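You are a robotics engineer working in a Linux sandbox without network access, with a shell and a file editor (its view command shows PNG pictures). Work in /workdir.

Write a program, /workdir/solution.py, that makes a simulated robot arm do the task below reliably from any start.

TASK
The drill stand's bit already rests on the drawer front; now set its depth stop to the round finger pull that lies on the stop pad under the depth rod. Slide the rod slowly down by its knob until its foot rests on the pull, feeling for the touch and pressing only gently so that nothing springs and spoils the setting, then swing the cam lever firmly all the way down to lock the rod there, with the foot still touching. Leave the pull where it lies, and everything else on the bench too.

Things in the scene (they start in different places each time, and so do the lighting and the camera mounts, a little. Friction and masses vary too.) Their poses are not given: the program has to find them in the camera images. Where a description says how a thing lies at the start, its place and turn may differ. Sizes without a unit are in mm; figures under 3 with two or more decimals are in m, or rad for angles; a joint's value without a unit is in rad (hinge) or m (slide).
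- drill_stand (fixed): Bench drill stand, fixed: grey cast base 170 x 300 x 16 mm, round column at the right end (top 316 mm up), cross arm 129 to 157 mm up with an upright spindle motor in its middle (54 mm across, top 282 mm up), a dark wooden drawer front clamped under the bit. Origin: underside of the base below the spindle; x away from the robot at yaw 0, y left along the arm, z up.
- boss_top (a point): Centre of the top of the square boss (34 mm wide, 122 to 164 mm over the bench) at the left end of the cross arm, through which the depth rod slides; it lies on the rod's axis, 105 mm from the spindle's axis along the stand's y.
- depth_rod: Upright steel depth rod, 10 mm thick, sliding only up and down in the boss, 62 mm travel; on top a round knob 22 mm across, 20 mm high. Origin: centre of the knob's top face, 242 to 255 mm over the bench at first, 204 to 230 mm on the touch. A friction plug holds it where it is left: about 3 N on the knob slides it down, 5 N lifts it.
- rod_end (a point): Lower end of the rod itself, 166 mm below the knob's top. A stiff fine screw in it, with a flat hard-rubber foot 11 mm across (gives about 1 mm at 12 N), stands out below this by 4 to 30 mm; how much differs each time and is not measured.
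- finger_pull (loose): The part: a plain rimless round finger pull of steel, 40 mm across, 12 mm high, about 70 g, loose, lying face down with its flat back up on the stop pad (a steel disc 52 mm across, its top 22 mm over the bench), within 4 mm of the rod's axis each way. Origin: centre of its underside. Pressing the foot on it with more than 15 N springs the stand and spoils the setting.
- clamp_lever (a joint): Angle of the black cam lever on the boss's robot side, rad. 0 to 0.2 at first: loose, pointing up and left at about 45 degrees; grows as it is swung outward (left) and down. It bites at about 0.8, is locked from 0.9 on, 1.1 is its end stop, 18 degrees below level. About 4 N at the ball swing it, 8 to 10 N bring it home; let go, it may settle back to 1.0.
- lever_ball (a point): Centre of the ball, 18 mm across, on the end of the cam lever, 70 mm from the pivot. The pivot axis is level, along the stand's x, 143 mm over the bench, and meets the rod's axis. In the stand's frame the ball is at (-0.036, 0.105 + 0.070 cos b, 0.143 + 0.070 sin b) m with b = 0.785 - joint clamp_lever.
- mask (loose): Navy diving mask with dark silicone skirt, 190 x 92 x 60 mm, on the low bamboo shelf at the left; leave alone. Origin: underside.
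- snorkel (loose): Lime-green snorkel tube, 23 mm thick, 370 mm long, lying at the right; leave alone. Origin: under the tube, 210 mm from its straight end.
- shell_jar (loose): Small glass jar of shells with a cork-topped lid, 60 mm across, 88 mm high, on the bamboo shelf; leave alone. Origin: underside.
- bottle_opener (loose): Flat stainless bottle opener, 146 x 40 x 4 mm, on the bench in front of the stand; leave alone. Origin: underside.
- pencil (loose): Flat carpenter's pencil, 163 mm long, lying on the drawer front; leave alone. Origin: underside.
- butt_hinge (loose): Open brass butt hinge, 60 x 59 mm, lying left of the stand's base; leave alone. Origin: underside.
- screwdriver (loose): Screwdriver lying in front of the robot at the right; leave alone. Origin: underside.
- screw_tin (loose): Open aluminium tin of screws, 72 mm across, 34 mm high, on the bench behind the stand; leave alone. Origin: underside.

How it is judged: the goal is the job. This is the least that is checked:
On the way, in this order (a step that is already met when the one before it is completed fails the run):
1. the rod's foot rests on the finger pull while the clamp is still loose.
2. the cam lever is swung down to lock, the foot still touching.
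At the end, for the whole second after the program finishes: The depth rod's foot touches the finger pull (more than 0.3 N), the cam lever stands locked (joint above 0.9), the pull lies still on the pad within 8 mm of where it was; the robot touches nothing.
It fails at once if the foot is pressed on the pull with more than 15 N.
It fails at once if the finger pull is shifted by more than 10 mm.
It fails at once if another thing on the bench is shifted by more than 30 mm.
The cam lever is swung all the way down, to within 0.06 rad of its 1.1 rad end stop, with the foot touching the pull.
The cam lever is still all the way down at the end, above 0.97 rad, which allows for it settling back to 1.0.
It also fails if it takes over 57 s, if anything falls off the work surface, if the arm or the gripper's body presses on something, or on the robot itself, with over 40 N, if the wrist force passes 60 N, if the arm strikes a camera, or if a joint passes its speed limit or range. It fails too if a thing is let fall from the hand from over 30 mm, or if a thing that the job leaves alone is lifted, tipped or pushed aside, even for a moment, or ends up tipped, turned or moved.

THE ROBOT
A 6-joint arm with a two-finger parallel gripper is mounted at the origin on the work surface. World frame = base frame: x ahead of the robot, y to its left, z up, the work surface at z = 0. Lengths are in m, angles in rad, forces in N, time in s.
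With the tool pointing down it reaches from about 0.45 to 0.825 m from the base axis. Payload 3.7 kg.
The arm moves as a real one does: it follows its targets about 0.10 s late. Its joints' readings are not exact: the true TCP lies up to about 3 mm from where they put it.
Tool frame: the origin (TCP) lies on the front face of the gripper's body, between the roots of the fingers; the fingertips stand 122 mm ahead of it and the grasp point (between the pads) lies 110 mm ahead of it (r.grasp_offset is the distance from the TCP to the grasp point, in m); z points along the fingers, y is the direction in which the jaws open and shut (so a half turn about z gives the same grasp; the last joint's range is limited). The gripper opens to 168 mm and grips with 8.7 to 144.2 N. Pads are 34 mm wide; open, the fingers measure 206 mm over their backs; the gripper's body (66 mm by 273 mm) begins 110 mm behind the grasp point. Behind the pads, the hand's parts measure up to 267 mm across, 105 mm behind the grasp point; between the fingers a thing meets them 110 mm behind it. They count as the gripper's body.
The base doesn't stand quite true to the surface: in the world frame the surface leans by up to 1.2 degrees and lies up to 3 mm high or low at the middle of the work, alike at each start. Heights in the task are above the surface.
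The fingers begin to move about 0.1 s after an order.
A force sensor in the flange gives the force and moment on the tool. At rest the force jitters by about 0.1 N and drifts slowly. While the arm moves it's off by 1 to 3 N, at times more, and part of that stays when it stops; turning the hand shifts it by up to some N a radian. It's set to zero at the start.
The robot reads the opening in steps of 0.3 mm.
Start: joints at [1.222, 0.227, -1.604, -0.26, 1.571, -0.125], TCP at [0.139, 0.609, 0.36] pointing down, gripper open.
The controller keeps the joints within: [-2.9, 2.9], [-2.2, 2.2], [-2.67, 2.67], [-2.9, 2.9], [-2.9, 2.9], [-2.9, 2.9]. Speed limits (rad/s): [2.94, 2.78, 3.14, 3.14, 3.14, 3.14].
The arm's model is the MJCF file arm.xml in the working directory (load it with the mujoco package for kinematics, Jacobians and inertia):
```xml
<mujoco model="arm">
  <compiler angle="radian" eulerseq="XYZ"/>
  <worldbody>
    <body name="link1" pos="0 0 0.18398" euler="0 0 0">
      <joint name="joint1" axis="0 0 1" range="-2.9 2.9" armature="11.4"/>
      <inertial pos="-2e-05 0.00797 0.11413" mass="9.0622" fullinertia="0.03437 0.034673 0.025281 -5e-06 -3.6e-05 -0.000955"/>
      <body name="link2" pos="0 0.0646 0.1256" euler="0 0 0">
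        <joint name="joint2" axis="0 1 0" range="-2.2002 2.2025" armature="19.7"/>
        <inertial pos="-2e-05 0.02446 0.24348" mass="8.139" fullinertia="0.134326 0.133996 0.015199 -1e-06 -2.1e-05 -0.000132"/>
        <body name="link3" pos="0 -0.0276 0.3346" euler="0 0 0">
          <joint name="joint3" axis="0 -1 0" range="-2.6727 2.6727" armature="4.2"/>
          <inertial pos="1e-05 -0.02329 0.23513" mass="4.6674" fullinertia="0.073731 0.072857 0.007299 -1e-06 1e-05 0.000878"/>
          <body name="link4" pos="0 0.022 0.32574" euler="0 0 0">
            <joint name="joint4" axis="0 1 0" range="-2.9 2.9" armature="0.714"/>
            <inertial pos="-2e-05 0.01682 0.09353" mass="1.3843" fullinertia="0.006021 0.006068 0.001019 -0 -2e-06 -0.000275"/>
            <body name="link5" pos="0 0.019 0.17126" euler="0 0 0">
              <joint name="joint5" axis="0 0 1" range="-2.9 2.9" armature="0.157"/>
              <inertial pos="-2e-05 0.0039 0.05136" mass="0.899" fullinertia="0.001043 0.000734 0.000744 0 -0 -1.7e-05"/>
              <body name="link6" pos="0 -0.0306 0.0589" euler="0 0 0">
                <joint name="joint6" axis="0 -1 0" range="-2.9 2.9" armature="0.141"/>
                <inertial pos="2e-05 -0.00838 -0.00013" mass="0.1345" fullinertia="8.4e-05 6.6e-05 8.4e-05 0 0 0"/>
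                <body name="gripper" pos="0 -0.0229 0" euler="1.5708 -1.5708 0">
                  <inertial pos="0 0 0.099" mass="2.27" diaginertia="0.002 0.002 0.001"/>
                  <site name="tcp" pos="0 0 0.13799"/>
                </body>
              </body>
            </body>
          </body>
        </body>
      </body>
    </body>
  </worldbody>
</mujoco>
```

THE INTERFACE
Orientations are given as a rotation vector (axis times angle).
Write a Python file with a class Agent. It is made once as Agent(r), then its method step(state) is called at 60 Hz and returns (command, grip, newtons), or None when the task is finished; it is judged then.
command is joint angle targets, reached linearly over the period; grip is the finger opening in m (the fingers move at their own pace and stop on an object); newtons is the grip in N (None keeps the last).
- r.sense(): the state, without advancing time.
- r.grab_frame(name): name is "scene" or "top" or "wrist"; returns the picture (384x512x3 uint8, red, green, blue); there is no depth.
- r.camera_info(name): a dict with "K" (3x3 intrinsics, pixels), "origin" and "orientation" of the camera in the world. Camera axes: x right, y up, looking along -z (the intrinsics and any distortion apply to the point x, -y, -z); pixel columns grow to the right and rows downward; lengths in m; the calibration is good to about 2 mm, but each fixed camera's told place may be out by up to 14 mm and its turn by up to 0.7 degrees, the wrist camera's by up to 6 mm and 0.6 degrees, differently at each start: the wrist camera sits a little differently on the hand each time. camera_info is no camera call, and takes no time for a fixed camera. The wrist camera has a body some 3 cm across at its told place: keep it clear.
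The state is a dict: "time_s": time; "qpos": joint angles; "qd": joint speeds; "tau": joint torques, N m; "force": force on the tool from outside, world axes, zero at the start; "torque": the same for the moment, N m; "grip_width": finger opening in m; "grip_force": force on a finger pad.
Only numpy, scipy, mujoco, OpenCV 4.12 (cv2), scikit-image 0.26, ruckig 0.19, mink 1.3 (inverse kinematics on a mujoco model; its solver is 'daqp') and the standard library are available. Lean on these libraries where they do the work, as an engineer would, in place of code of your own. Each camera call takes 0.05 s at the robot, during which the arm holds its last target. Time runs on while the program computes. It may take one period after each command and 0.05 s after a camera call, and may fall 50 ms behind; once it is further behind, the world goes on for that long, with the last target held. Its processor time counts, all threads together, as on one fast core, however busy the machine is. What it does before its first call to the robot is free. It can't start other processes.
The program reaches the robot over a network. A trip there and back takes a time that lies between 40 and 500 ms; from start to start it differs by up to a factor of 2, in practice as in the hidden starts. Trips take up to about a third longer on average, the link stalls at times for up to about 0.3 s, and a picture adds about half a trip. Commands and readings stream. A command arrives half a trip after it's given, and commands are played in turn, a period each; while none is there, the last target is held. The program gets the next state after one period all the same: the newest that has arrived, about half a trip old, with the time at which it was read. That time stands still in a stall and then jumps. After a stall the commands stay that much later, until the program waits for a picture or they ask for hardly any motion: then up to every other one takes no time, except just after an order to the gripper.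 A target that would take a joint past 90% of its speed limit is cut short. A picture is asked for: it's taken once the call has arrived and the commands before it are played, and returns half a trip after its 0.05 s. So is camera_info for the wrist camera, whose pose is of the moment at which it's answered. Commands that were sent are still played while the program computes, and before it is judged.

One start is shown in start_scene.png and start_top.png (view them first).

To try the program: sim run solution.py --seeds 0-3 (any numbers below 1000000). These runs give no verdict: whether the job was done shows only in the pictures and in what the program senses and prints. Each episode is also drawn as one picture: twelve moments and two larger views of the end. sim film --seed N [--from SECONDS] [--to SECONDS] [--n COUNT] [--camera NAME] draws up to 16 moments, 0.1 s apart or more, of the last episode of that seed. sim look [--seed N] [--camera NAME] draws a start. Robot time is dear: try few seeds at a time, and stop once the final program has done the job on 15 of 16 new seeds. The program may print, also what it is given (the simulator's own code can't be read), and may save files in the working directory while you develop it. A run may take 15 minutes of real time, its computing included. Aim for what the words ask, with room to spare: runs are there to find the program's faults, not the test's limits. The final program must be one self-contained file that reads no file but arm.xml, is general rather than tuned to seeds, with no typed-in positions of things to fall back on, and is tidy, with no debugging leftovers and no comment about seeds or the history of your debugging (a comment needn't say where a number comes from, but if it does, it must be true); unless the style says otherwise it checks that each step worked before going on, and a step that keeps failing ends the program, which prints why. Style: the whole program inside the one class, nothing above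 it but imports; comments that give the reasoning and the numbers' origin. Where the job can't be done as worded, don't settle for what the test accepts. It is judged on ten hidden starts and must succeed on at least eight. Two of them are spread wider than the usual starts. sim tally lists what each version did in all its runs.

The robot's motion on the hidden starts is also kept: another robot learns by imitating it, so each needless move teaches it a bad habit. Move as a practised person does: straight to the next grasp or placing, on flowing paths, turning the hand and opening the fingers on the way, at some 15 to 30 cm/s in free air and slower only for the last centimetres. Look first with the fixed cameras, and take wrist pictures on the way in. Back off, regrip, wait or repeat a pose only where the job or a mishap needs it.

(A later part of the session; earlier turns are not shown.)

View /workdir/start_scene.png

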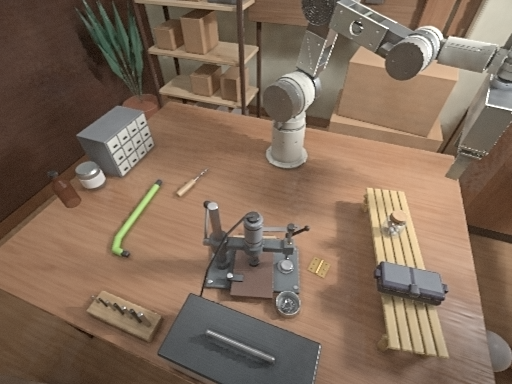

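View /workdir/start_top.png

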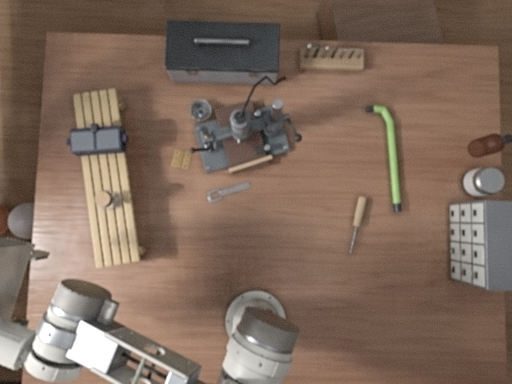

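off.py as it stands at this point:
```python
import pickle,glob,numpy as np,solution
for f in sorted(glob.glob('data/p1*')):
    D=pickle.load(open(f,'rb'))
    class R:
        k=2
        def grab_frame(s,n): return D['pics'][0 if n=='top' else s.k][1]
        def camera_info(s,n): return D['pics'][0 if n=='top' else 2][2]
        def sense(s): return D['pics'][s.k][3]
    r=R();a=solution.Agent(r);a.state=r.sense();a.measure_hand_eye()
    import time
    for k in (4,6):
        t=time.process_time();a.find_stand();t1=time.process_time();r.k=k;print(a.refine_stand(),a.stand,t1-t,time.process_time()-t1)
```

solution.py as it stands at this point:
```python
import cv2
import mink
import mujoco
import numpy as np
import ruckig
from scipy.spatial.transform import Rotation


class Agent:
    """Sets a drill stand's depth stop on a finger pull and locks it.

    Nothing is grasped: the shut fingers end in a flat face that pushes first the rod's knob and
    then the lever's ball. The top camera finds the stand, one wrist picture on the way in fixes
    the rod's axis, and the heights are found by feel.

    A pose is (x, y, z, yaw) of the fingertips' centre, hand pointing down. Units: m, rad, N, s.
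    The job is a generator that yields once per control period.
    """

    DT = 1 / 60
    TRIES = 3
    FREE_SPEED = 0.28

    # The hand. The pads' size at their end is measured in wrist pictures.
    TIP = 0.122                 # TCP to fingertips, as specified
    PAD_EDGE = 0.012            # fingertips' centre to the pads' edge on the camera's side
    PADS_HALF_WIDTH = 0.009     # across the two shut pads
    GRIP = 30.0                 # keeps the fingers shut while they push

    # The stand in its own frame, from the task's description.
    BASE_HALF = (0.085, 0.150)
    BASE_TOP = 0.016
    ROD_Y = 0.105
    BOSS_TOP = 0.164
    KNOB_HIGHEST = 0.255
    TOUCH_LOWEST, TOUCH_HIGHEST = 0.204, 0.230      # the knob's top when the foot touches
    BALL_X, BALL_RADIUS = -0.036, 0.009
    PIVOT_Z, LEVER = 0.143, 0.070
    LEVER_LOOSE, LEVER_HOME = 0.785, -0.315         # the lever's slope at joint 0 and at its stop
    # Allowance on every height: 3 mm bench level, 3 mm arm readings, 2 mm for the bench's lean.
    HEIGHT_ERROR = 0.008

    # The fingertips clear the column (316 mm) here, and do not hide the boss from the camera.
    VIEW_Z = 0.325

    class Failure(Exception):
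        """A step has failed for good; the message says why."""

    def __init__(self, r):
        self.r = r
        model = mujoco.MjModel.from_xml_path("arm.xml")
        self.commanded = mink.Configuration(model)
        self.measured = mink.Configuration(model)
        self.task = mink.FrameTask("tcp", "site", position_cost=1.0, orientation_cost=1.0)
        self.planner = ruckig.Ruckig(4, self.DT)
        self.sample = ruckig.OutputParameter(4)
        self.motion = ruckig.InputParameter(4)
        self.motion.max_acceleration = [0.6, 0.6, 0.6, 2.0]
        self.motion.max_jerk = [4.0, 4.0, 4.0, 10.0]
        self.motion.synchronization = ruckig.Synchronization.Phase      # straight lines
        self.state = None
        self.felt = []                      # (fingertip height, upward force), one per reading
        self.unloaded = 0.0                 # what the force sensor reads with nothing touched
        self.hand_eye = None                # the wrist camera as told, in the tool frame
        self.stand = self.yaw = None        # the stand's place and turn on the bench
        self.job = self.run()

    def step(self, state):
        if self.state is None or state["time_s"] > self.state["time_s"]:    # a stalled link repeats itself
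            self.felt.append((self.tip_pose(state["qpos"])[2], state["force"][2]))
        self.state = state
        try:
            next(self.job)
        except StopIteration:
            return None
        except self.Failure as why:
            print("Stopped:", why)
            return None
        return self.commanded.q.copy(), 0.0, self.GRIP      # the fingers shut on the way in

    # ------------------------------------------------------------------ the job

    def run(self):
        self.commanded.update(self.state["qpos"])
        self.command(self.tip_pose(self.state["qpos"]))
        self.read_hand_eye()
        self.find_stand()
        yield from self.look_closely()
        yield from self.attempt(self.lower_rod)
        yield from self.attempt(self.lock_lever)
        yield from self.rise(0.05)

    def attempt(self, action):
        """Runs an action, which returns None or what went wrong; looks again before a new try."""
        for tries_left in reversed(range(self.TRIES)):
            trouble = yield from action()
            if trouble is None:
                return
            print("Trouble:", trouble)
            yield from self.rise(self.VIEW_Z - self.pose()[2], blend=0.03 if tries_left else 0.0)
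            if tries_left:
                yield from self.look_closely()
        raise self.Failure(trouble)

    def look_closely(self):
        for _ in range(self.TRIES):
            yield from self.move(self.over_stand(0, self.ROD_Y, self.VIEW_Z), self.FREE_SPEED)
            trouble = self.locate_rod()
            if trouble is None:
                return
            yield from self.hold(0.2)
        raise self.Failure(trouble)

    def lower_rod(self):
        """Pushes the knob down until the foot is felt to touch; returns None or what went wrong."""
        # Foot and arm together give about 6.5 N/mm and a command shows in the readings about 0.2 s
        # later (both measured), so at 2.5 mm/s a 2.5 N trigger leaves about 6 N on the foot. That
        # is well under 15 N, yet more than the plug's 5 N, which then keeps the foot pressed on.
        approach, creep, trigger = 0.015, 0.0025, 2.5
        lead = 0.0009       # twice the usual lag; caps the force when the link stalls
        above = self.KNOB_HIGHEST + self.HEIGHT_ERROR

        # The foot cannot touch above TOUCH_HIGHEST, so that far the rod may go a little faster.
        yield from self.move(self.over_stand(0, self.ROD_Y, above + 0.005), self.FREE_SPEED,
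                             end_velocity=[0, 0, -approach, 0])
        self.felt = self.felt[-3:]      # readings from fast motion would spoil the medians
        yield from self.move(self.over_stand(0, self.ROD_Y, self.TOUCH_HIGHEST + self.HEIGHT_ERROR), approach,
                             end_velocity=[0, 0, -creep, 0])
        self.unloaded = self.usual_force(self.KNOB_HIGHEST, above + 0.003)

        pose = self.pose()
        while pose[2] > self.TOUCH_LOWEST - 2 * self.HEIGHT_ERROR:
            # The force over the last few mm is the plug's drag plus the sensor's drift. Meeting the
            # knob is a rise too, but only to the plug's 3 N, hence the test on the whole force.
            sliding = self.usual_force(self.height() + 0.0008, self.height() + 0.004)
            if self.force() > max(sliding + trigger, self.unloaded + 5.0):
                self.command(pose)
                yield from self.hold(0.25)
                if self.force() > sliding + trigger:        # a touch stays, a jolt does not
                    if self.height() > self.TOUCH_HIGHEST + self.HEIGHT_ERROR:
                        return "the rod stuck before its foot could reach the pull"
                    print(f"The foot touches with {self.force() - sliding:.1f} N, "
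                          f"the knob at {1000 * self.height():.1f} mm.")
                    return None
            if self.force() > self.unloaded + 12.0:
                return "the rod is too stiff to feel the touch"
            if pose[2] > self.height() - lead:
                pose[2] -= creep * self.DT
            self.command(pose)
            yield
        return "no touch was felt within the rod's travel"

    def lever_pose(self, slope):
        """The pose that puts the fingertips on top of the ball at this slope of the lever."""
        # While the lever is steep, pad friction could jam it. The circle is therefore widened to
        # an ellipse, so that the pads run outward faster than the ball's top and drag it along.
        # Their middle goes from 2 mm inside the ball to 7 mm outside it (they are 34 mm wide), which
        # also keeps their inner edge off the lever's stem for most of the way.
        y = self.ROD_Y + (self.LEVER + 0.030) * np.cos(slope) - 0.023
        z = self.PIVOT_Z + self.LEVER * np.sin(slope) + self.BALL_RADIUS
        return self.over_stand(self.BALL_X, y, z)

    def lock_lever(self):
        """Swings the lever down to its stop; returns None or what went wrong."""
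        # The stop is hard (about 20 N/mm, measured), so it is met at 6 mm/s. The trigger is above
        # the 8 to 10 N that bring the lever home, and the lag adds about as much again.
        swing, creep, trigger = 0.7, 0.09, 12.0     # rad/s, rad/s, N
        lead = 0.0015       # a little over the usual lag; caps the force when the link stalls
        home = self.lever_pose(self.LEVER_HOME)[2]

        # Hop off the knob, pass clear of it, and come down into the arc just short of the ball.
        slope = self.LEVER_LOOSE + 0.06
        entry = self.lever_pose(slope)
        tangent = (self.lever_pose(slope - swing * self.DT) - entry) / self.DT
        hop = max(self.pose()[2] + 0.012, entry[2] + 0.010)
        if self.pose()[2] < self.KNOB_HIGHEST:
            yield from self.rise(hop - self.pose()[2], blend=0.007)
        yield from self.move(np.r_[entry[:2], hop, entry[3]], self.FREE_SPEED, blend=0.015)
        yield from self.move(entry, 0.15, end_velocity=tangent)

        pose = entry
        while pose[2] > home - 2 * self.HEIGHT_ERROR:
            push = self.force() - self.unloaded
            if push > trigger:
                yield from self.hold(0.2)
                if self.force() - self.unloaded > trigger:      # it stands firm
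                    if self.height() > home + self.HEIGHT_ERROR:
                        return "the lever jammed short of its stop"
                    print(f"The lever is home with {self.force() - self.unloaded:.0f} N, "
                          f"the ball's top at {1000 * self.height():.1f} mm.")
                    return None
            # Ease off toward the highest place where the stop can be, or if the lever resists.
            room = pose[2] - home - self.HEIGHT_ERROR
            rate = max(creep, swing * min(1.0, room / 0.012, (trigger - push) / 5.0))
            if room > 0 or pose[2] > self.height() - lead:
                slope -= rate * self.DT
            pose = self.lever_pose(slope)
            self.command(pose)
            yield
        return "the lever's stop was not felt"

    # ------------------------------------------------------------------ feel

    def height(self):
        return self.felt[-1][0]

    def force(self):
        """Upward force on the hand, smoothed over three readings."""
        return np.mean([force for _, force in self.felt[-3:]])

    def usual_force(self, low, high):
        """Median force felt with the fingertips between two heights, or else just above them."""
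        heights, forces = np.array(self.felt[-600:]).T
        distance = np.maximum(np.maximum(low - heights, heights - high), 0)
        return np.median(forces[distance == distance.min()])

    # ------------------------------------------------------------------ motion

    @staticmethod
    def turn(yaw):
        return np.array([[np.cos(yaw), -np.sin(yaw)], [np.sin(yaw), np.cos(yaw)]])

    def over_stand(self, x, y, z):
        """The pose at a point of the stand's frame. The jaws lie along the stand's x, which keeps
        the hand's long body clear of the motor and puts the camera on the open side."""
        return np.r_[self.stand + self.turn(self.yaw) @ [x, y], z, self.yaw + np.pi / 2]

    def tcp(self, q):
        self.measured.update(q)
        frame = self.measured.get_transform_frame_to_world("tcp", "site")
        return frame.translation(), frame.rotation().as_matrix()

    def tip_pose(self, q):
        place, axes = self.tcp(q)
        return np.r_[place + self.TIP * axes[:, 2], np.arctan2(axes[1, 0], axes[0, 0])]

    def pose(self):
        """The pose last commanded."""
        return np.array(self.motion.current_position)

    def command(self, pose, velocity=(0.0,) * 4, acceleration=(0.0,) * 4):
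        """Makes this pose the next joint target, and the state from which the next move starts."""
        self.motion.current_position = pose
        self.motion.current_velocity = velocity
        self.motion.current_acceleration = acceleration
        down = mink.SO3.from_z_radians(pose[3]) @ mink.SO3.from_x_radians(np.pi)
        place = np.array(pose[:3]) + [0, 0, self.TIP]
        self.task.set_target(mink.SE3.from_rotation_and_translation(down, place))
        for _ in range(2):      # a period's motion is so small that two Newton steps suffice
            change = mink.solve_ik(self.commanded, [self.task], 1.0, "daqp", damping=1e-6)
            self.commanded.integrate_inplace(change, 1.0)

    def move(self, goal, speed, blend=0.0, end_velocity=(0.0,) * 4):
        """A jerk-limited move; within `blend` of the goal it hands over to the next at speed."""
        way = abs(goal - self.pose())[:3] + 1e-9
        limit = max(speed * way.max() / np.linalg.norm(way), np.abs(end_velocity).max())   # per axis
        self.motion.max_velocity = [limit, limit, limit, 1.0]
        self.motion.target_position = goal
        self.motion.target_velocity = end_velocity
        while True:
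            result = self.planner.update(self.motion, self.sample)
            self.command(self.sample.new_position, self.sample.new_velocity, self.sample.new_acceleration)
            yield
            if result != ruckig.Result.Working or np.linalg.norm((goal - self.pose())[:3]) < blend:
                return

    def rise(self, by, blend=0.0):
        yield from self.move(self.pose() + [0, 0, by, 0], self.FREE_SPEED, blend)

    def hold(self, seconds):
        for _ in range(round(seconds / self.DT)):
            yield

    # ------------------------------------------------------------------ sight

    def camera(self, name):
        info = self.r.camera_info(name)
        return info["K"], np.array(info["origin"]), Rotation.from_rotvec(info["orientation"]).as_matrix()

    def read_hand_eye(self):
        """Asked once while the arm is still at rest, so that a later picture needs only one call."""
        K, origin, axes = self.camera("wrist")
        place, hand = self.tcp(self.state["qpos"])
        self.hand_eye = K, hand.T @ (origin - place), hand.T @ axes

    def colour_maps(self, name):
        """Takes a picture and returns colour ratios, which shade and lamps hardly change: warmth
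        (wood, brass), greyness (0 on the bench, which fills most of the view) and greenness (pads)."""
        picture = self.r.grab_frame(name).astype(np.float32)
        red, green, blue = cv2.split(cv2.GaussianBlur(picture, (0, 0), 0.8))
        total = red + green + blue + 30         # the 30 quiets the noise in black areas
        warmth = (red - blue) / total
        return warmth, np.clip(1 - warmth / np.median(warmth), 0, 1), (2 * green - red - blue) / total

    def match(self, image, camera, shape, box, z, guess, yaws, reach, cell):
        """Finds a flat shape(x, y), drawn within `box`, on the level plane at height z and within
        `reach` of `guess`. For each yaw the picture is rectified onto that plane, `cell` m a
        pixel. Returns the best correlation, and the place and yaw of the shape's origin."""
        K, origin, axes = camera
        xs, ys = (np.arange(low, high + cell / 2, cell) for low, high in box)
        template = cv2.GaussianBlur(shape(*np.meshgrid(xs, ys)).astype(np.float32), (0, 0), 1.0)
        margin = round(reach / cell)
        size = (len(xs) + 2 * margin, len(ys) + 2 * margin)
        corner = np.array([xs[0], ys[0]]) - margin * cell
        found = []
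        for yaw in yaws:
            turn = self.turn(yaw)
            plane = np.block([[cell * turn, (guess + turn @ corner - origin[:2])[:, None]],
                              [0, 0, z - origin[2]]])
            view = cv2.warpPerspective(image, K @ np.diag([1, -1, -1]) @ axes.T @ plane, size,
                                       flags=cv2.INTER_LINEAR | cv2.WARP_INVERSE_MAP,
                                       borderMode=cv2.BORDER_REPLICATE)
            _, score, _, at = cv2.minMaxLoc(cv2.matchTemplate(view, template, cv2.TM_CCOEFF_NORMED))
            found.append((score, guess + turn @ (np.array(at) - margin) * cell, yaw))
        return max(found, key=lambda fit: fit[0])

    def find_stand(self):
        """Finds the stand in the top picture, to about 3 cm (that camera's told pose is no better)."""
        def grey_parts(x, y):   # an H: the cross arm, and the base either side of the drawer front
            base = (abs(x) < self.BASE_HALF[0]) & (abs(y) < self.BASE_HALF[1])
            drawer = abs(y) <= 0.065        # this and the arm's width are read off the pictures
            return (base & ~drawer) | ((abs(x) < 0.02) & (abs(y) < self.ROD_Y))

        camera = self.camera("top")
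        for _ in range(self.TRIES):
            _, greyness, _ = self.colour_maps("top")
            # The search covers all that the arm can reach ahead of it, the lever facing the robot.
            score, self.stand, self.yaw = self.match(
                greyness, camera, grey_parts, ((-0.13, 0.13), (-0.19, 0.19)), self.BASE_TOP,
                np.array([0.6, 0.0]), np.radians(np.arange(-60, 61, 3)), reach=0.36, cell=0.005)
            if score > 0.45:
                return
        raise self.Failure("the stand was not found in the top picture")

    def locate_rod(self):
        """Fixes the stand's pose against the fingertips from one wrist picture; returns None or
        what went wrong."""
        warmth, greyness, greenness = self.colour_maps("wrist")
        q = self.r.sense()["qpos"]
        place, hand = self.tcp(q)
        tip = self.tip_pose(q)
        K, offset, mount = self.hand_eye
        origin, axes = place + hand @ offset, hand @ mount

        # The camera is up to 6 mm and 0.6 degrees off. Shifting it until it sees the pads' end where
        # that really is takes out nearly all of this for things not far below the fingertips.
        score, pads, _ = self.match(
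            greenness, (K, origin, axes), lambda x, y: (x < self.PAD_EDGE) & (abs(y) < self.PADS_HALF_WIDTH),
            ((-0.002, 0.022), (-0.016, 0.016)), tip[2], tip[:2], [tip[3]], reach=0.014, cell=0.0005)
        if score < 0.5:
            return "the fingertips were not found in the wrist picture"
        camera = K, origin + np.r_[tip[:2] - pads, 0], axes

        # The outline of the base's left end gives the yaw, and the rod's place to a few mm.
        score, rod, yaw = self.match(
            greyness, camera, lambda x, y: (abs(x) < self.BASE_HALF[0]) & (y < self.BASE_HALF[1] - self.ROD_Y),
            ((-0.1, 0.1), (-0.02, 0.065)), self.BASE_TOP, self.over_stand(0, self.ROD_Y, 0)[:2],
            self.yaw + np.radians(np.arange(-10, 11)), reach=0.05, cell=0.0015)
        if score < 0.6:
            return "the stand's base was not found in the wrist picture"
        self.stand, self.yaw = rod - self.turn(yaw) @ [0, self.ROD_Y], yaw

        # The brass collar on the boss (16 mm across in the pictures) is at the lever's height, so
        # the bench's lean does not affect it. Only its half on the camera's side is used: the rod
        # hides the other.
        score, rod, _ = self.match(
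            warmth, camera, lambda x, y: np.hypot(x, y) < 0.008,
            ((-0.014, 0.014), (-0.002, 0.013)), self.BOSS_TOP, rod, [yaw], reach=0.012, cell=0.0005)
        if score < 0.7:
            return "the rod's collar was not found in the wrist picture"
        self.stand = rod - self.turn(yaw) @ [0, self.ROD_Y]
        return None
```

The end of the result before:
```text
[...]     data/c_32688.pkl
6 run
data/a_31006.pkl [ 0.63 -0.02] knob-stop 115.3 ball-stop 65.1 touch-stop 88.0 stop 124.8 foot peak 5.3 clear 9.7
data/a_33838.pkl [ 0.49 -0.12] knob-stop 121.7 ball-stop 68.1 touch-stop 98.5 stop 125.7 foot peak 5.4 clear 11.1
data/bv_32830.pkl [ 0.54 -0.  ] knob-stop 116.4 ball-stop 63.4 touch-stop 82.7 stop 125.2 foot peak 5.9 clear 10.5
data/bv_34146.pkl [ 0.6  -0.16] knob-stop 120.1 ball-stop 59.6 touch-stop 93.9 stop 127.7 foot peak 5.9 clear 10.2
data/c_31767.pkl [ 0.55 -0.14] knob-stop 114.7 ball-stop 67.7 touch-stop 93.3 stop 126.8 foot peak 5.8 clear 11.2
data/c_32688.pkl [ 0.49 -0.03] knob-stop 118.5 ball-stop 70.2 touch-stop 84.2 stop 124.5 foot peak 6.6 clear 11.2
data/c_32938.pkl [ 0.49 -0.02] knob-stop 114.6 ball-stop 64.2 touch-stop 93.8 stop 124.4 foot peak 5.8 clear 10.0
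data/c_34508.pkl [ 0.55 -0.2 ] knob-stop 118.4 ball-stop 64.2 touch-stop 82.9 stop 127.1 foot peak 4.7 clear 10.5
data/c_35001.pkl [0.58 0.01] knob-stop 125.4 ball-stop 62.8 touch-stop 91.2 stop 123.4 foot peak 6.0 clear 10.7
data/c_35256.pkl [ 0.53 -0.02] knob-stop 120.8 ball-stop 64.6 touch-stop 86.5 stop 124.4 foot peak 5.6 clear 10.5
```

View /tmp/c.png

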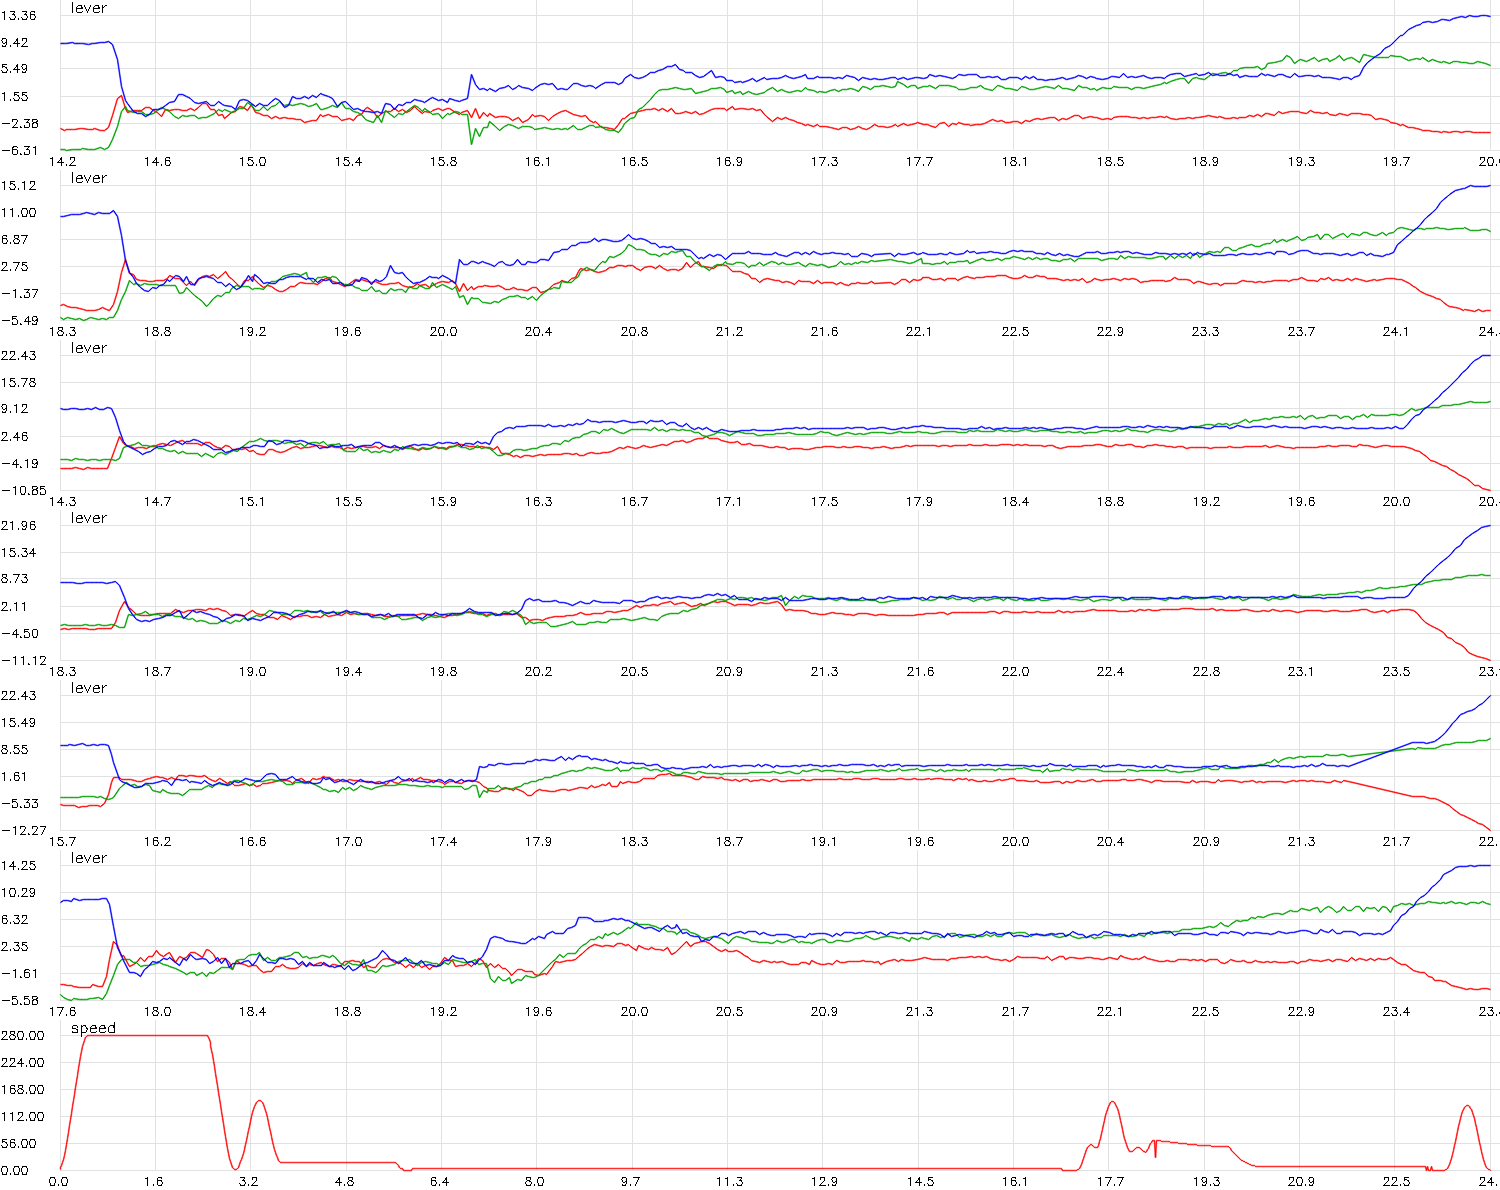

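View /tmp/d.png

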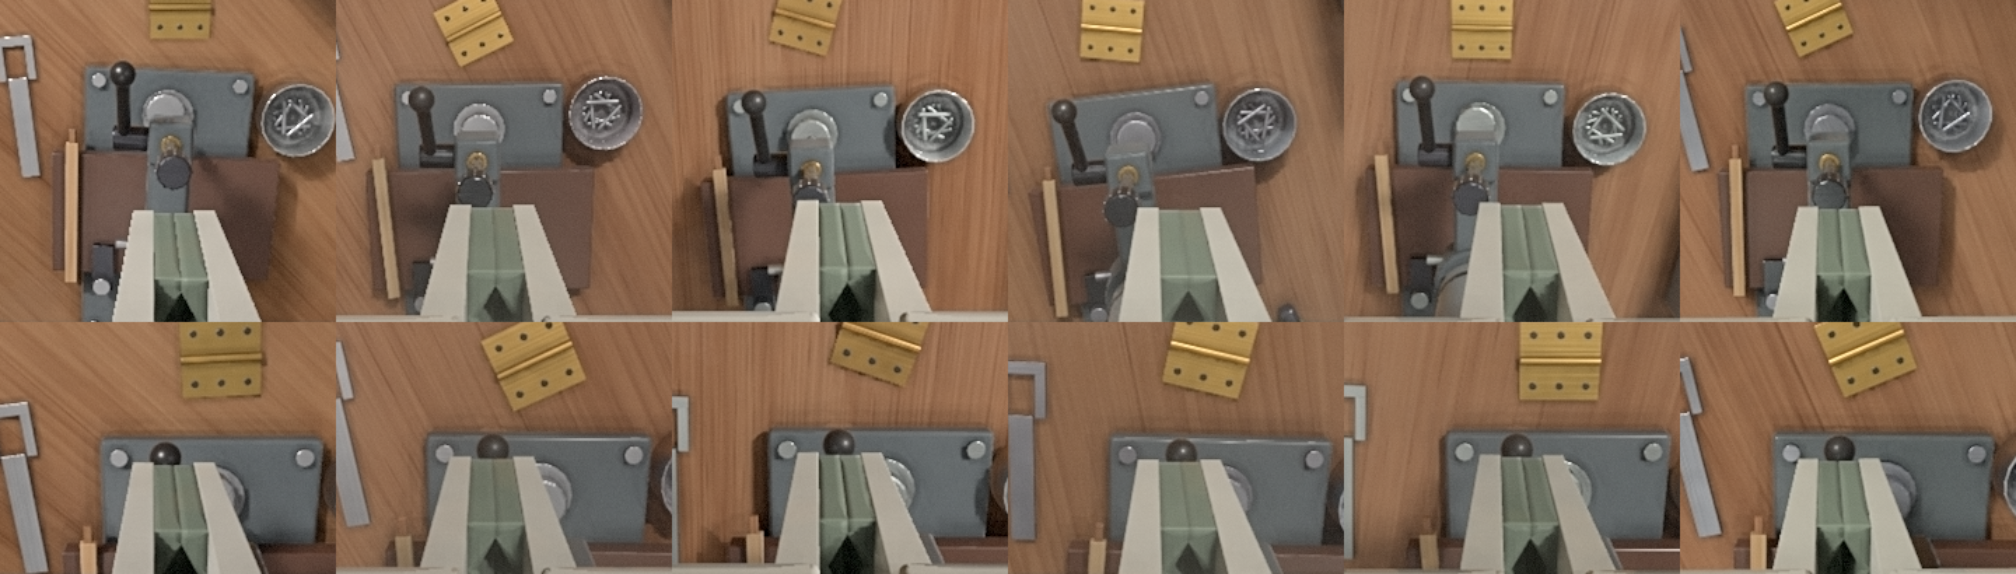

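```bash
cd /workdir; python - <<'E'
s=open('solution.py').read()
def rep(a,b):
    global s
    assert s.count(a)==1,a
    s=s.replace(a,b)
rep("""            if self.force() > max(sliding + trigger, self.unloaded + 5.0):
""","""            touching = max(sliding + trigger, self.unloaded + 5.0)
            if self.force() > touching:
""")
rep("if self.force() > sliding + trigger:        # a touch","if self.force() > touching:     # a touch")
rep("""            if pose[2] > self.height() - lead:
                pose[2] -= creep * self.DT
""","""            pose[2] -= creep * self.pace(lead) * self.DT
""")
rep("""            if room > 0 or pose[2] > self.height() - lead:
                slope -= rate * self.DT
""","""            slope -= rate * (1.0 if room > 0 else self.pace(lead)) * self.DT
""")
rep("""        lead = 0.0009       # twice the usual lag; caps the force when the link stalls
""","""        lead = 0.0009       # about twice the lag at this speed
""")
rep("""        lead = 0.0015       # a little over the usual lag; caps the force when the link stalls
""","""        lead = 0.0015       # a little over the lag at that speed
""")
rep("""        # The stop is hard (about 20 N/mm, measured), so it is met at 6 mm/s. The trigger is above
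        # the 8 to 10 N that bring the lever home, and the lag adds about as much again.
        swing, creep, trigger = 0.7, 0.09, 12.0""","""        # Against the stop the force grows by 10 to 20 N/mm (measured), so it is met at 6 mm/s. The
        # trigger is half as much again as the 10 N that bring the lever home.
        swing, creep, trigger = 0.7, 0.09, 15.0""")
rep("(trigger - push) / 5.0","(trigger - push) / 7.0")
rep("""    def usual_force(""",'''    def pace(self, lead):
        """Share of its speed that a push may use. When the target gets more than `lead` below the
        last reading, as it does when the link stalls, it slows down so as not to build up force
        blindly. It does not stop, since the arm also yields a little under the load."""
        return 1.0 if self.height() - self.pose()[2] < lead else 0.2

    def usual_force(''')
rep("""            # The search covers all that the arm can reach ahead of it, the lever facing the robot.
""","""            # The search covers the arm's reach ahead of it. A half turn of yaw is all that the H
            # can tell apart; it is the half in which the lever is on the robot's side.
""")
rep("np.radians(np.arange(-60, 61, 3))","np.radians(np.arange(-88, 89, 4))")
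rep("""        # The outline of the base's left end gives the yaw, and the rod's place to a few mm.
        score, rod, yaw = self.match(
            greyness, camera, lambda x, y: (abs(x) < self.BASE_HALF[0]) & (y < self.BASE_HALF[1] - self.ROD_Y),
            ((-0.1, 0.1), (-0.02, 0.065)), self.BASE_TOP, self.over_stand(0, self.ROD_Y, 0)[:2],
            self.yaw + np.radians(np.arange(-10, 11)), reach=0.05, cell=0.0015)
""","""        # The outline of the base's left end gives the yaw, and the rod's place to a few mm: first
        # a wide search, about twice the top camera's error, then a fine one.
        def base_end(x, y):
            return (abs(x) < self.BASE_HALF[0]) & (y < self.BASE_HALF[1] - self.ROD_Y)

        rod, yaw = self.over_stand(0, self.ROD_Y, 0)[:2], self.yaw
        for degrees, reach, cell in ((np.arange(-18, 19, 3), 0.07, 0.003), (np.arange(-3, 3.1, 0.5), 0.006, 0.001)):
            score, rod, yaw = self.match(greyness, camera, base_end, ((-0.1, 0.1), (-0.02, 0.065)),
                                         self.BASE_TOP, rod, yaw + np.radians(degrees), reach, cell)
""")
open('solution.py','w').write(s)
E
cat > off.py <<'E'
import pickle,glob,numpy as np,solution,time,sys
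class A(solution.Agent):
    def match(s,*a,**k):
        o=super().match(*a,**k); s.sc.append(round(o[0],2)); return o
for f in sorted(glob.glob('data/[abcd]*_*')):
    D=pickle.load(open(f,'rb'))
    for gain in ([1,1,1],[.5,.5,.5],[1.15,1,.85],[.88,1,1.12],[1.5,1.5,1.5]):
        class R:
            def grab_frame(s,n): return np.clip(D['pics'][0 if n=='top' else 1][1]*np.array(gain),0,255).astype('u1')
            def camera_info(s,n): return D['info'][n]
            def sense(s): return D['pics'][1][2]
        a=A(R());a.sc=[];a.state=D['log'][0][0];a.read_hand_eye()
        t=time.process_time();a.find_stand();t1=time.process_time();c=a.over_stand(0,.105,0);tr=a.locate_rod();t2=time.process_time();e=a.over_stand(0,.105,0)
        ref=D['stand']+a.turn(D['yaw'])@[0,.105]
        if gain==[1,1,1] or tr or np.linalg.norm(e[:2]-ref)>.002: print(f,gain,tr,a.sc,'coarse',((c-e)[:2]*1e3).round(),np.degrees(c[3]-e[3]).round(1),'vs run',((e[:2]-ref)*1e3).round(1),np.degrees(a.yaw-D['yaw']).round(1),'%.3f %.3f'%(t1-t,t2-t1))
E
python off.py
```

```text
data/a_31006.pkl [1, 1, 1] the stand's base was not found in the wrist picture [0.7, 0.82, 1.0, 0.0] coarse [0. 0.] 0.0 vs run [-4.9 23.5] -2.0 0.078 0.023
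data/a_31006.pkl [0.5, 0.5, 0.5] the stand's base was not found in the wrist picture [0.7, 0.82, 1.0, 0.0] coarse [0. 0.] 0.0 vs run [-4.9 23.5] -2.0 0.048 0.023
data/a_31006.pkl [1.15, 1, 0.85] the stand's base was not found in the wrist picture [0.72, 0.8, 1.0, 0.0] coarse [0. 0.] 0.0 vs run [-4.9 23.5] -2.0 0.045 0.022
data/a_31006.pkl [0.88, 1, 1.12] the stand's base was not found in the wrist picture [0.59, 0.84, 1.0, 0.03] coarse [0. 0.] 0.0 vs run [-4.9 23.5] -2.0 0.047 0.022
data/a_33838.pkl [1, 1, 1] None [0.77, 0.78, 0.94, 0.95, 0.96] coarse [21.  3.] -3.0 vs run [ 0.4 -0.3] 0.0 0.048 0.023
data/bv_32830.pkl [1, 1, 1] None [0.76, 0.75, 0.91, 0.92, 0.95] coarse [29.  6.] -3.5 vs run [-0.1  0. ] 0.5 0.048 0.024
data/bv_34146.pkl [1, 1, 1] None [0.75, 0.76, 0.89, 0.91, 0.96] coarse [20. -7.] -1.5 vs run [ 0.3 -0.1] -0.5 0.043 0.024
data/c_31767.pkl [1, 1, 1] None [0.74, 0.8, 0.95, 0.96, 0.96] coarse [-9. -6.] -0.5 vs run [-0.2  0.2] 0.5 0.042 0.023
data/c_32688.pkl [1, 1, 1] None [0.79, 0.8, 0.92, 0.93, 0.96] coarse [13.  4.] -1.5 vs run [-0.   0.2] -0.5 0.041 0.024
data/c_32938.pkl [1, 1, 1] None [0.78, 0.77, 0.93, 0.94, 0.95] coarse [16. 16.] -3.0 vs run [0. 0.] 0.0 0.041 0.023
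data/c_34508.pkl [1, 1, 1] the stand's base was not found in the wrist picture [0.75, 0.79, 1.0, 0.06] coarse [0. 0.] 0.0 vs run [15.9 14.4] -2.0 0.040 0.022
data/c_34508.pkl [0.5, 0.5, 0.5] the stand's base was not found in the wrist picture [0.75, 0.79, 1.0, 0.06] coarse [0. 0.] 0.0 vs run [15.9 14.4] -2.0 0.039 0.020
data/c_35001.pkl [1, 1, 1] the stand's base was not found in the wrist picture [0.75, 0.78, 1.0, 0.03] coarse [0. 0.] 0.0 vs run [24.  15.4] 1.0 0.041 0.023
data/c_35001.pkl [1.15, 1, 0.85] the stand's base was not found in the wrist picture [0.76, 0.76, 1.0, 0.0] coarse [0. 0.] 0.0 vs run [24.  15.4] 1.0 0.040 0.023
data/c_35256.pkl [1, 1, 1] None [0.78, 0.8, 0.91, 0.93, 0.96] coarse [7. 5.] -0.5 vs run [ 0.3 -0.1] -0.5 0.041 0.024
```

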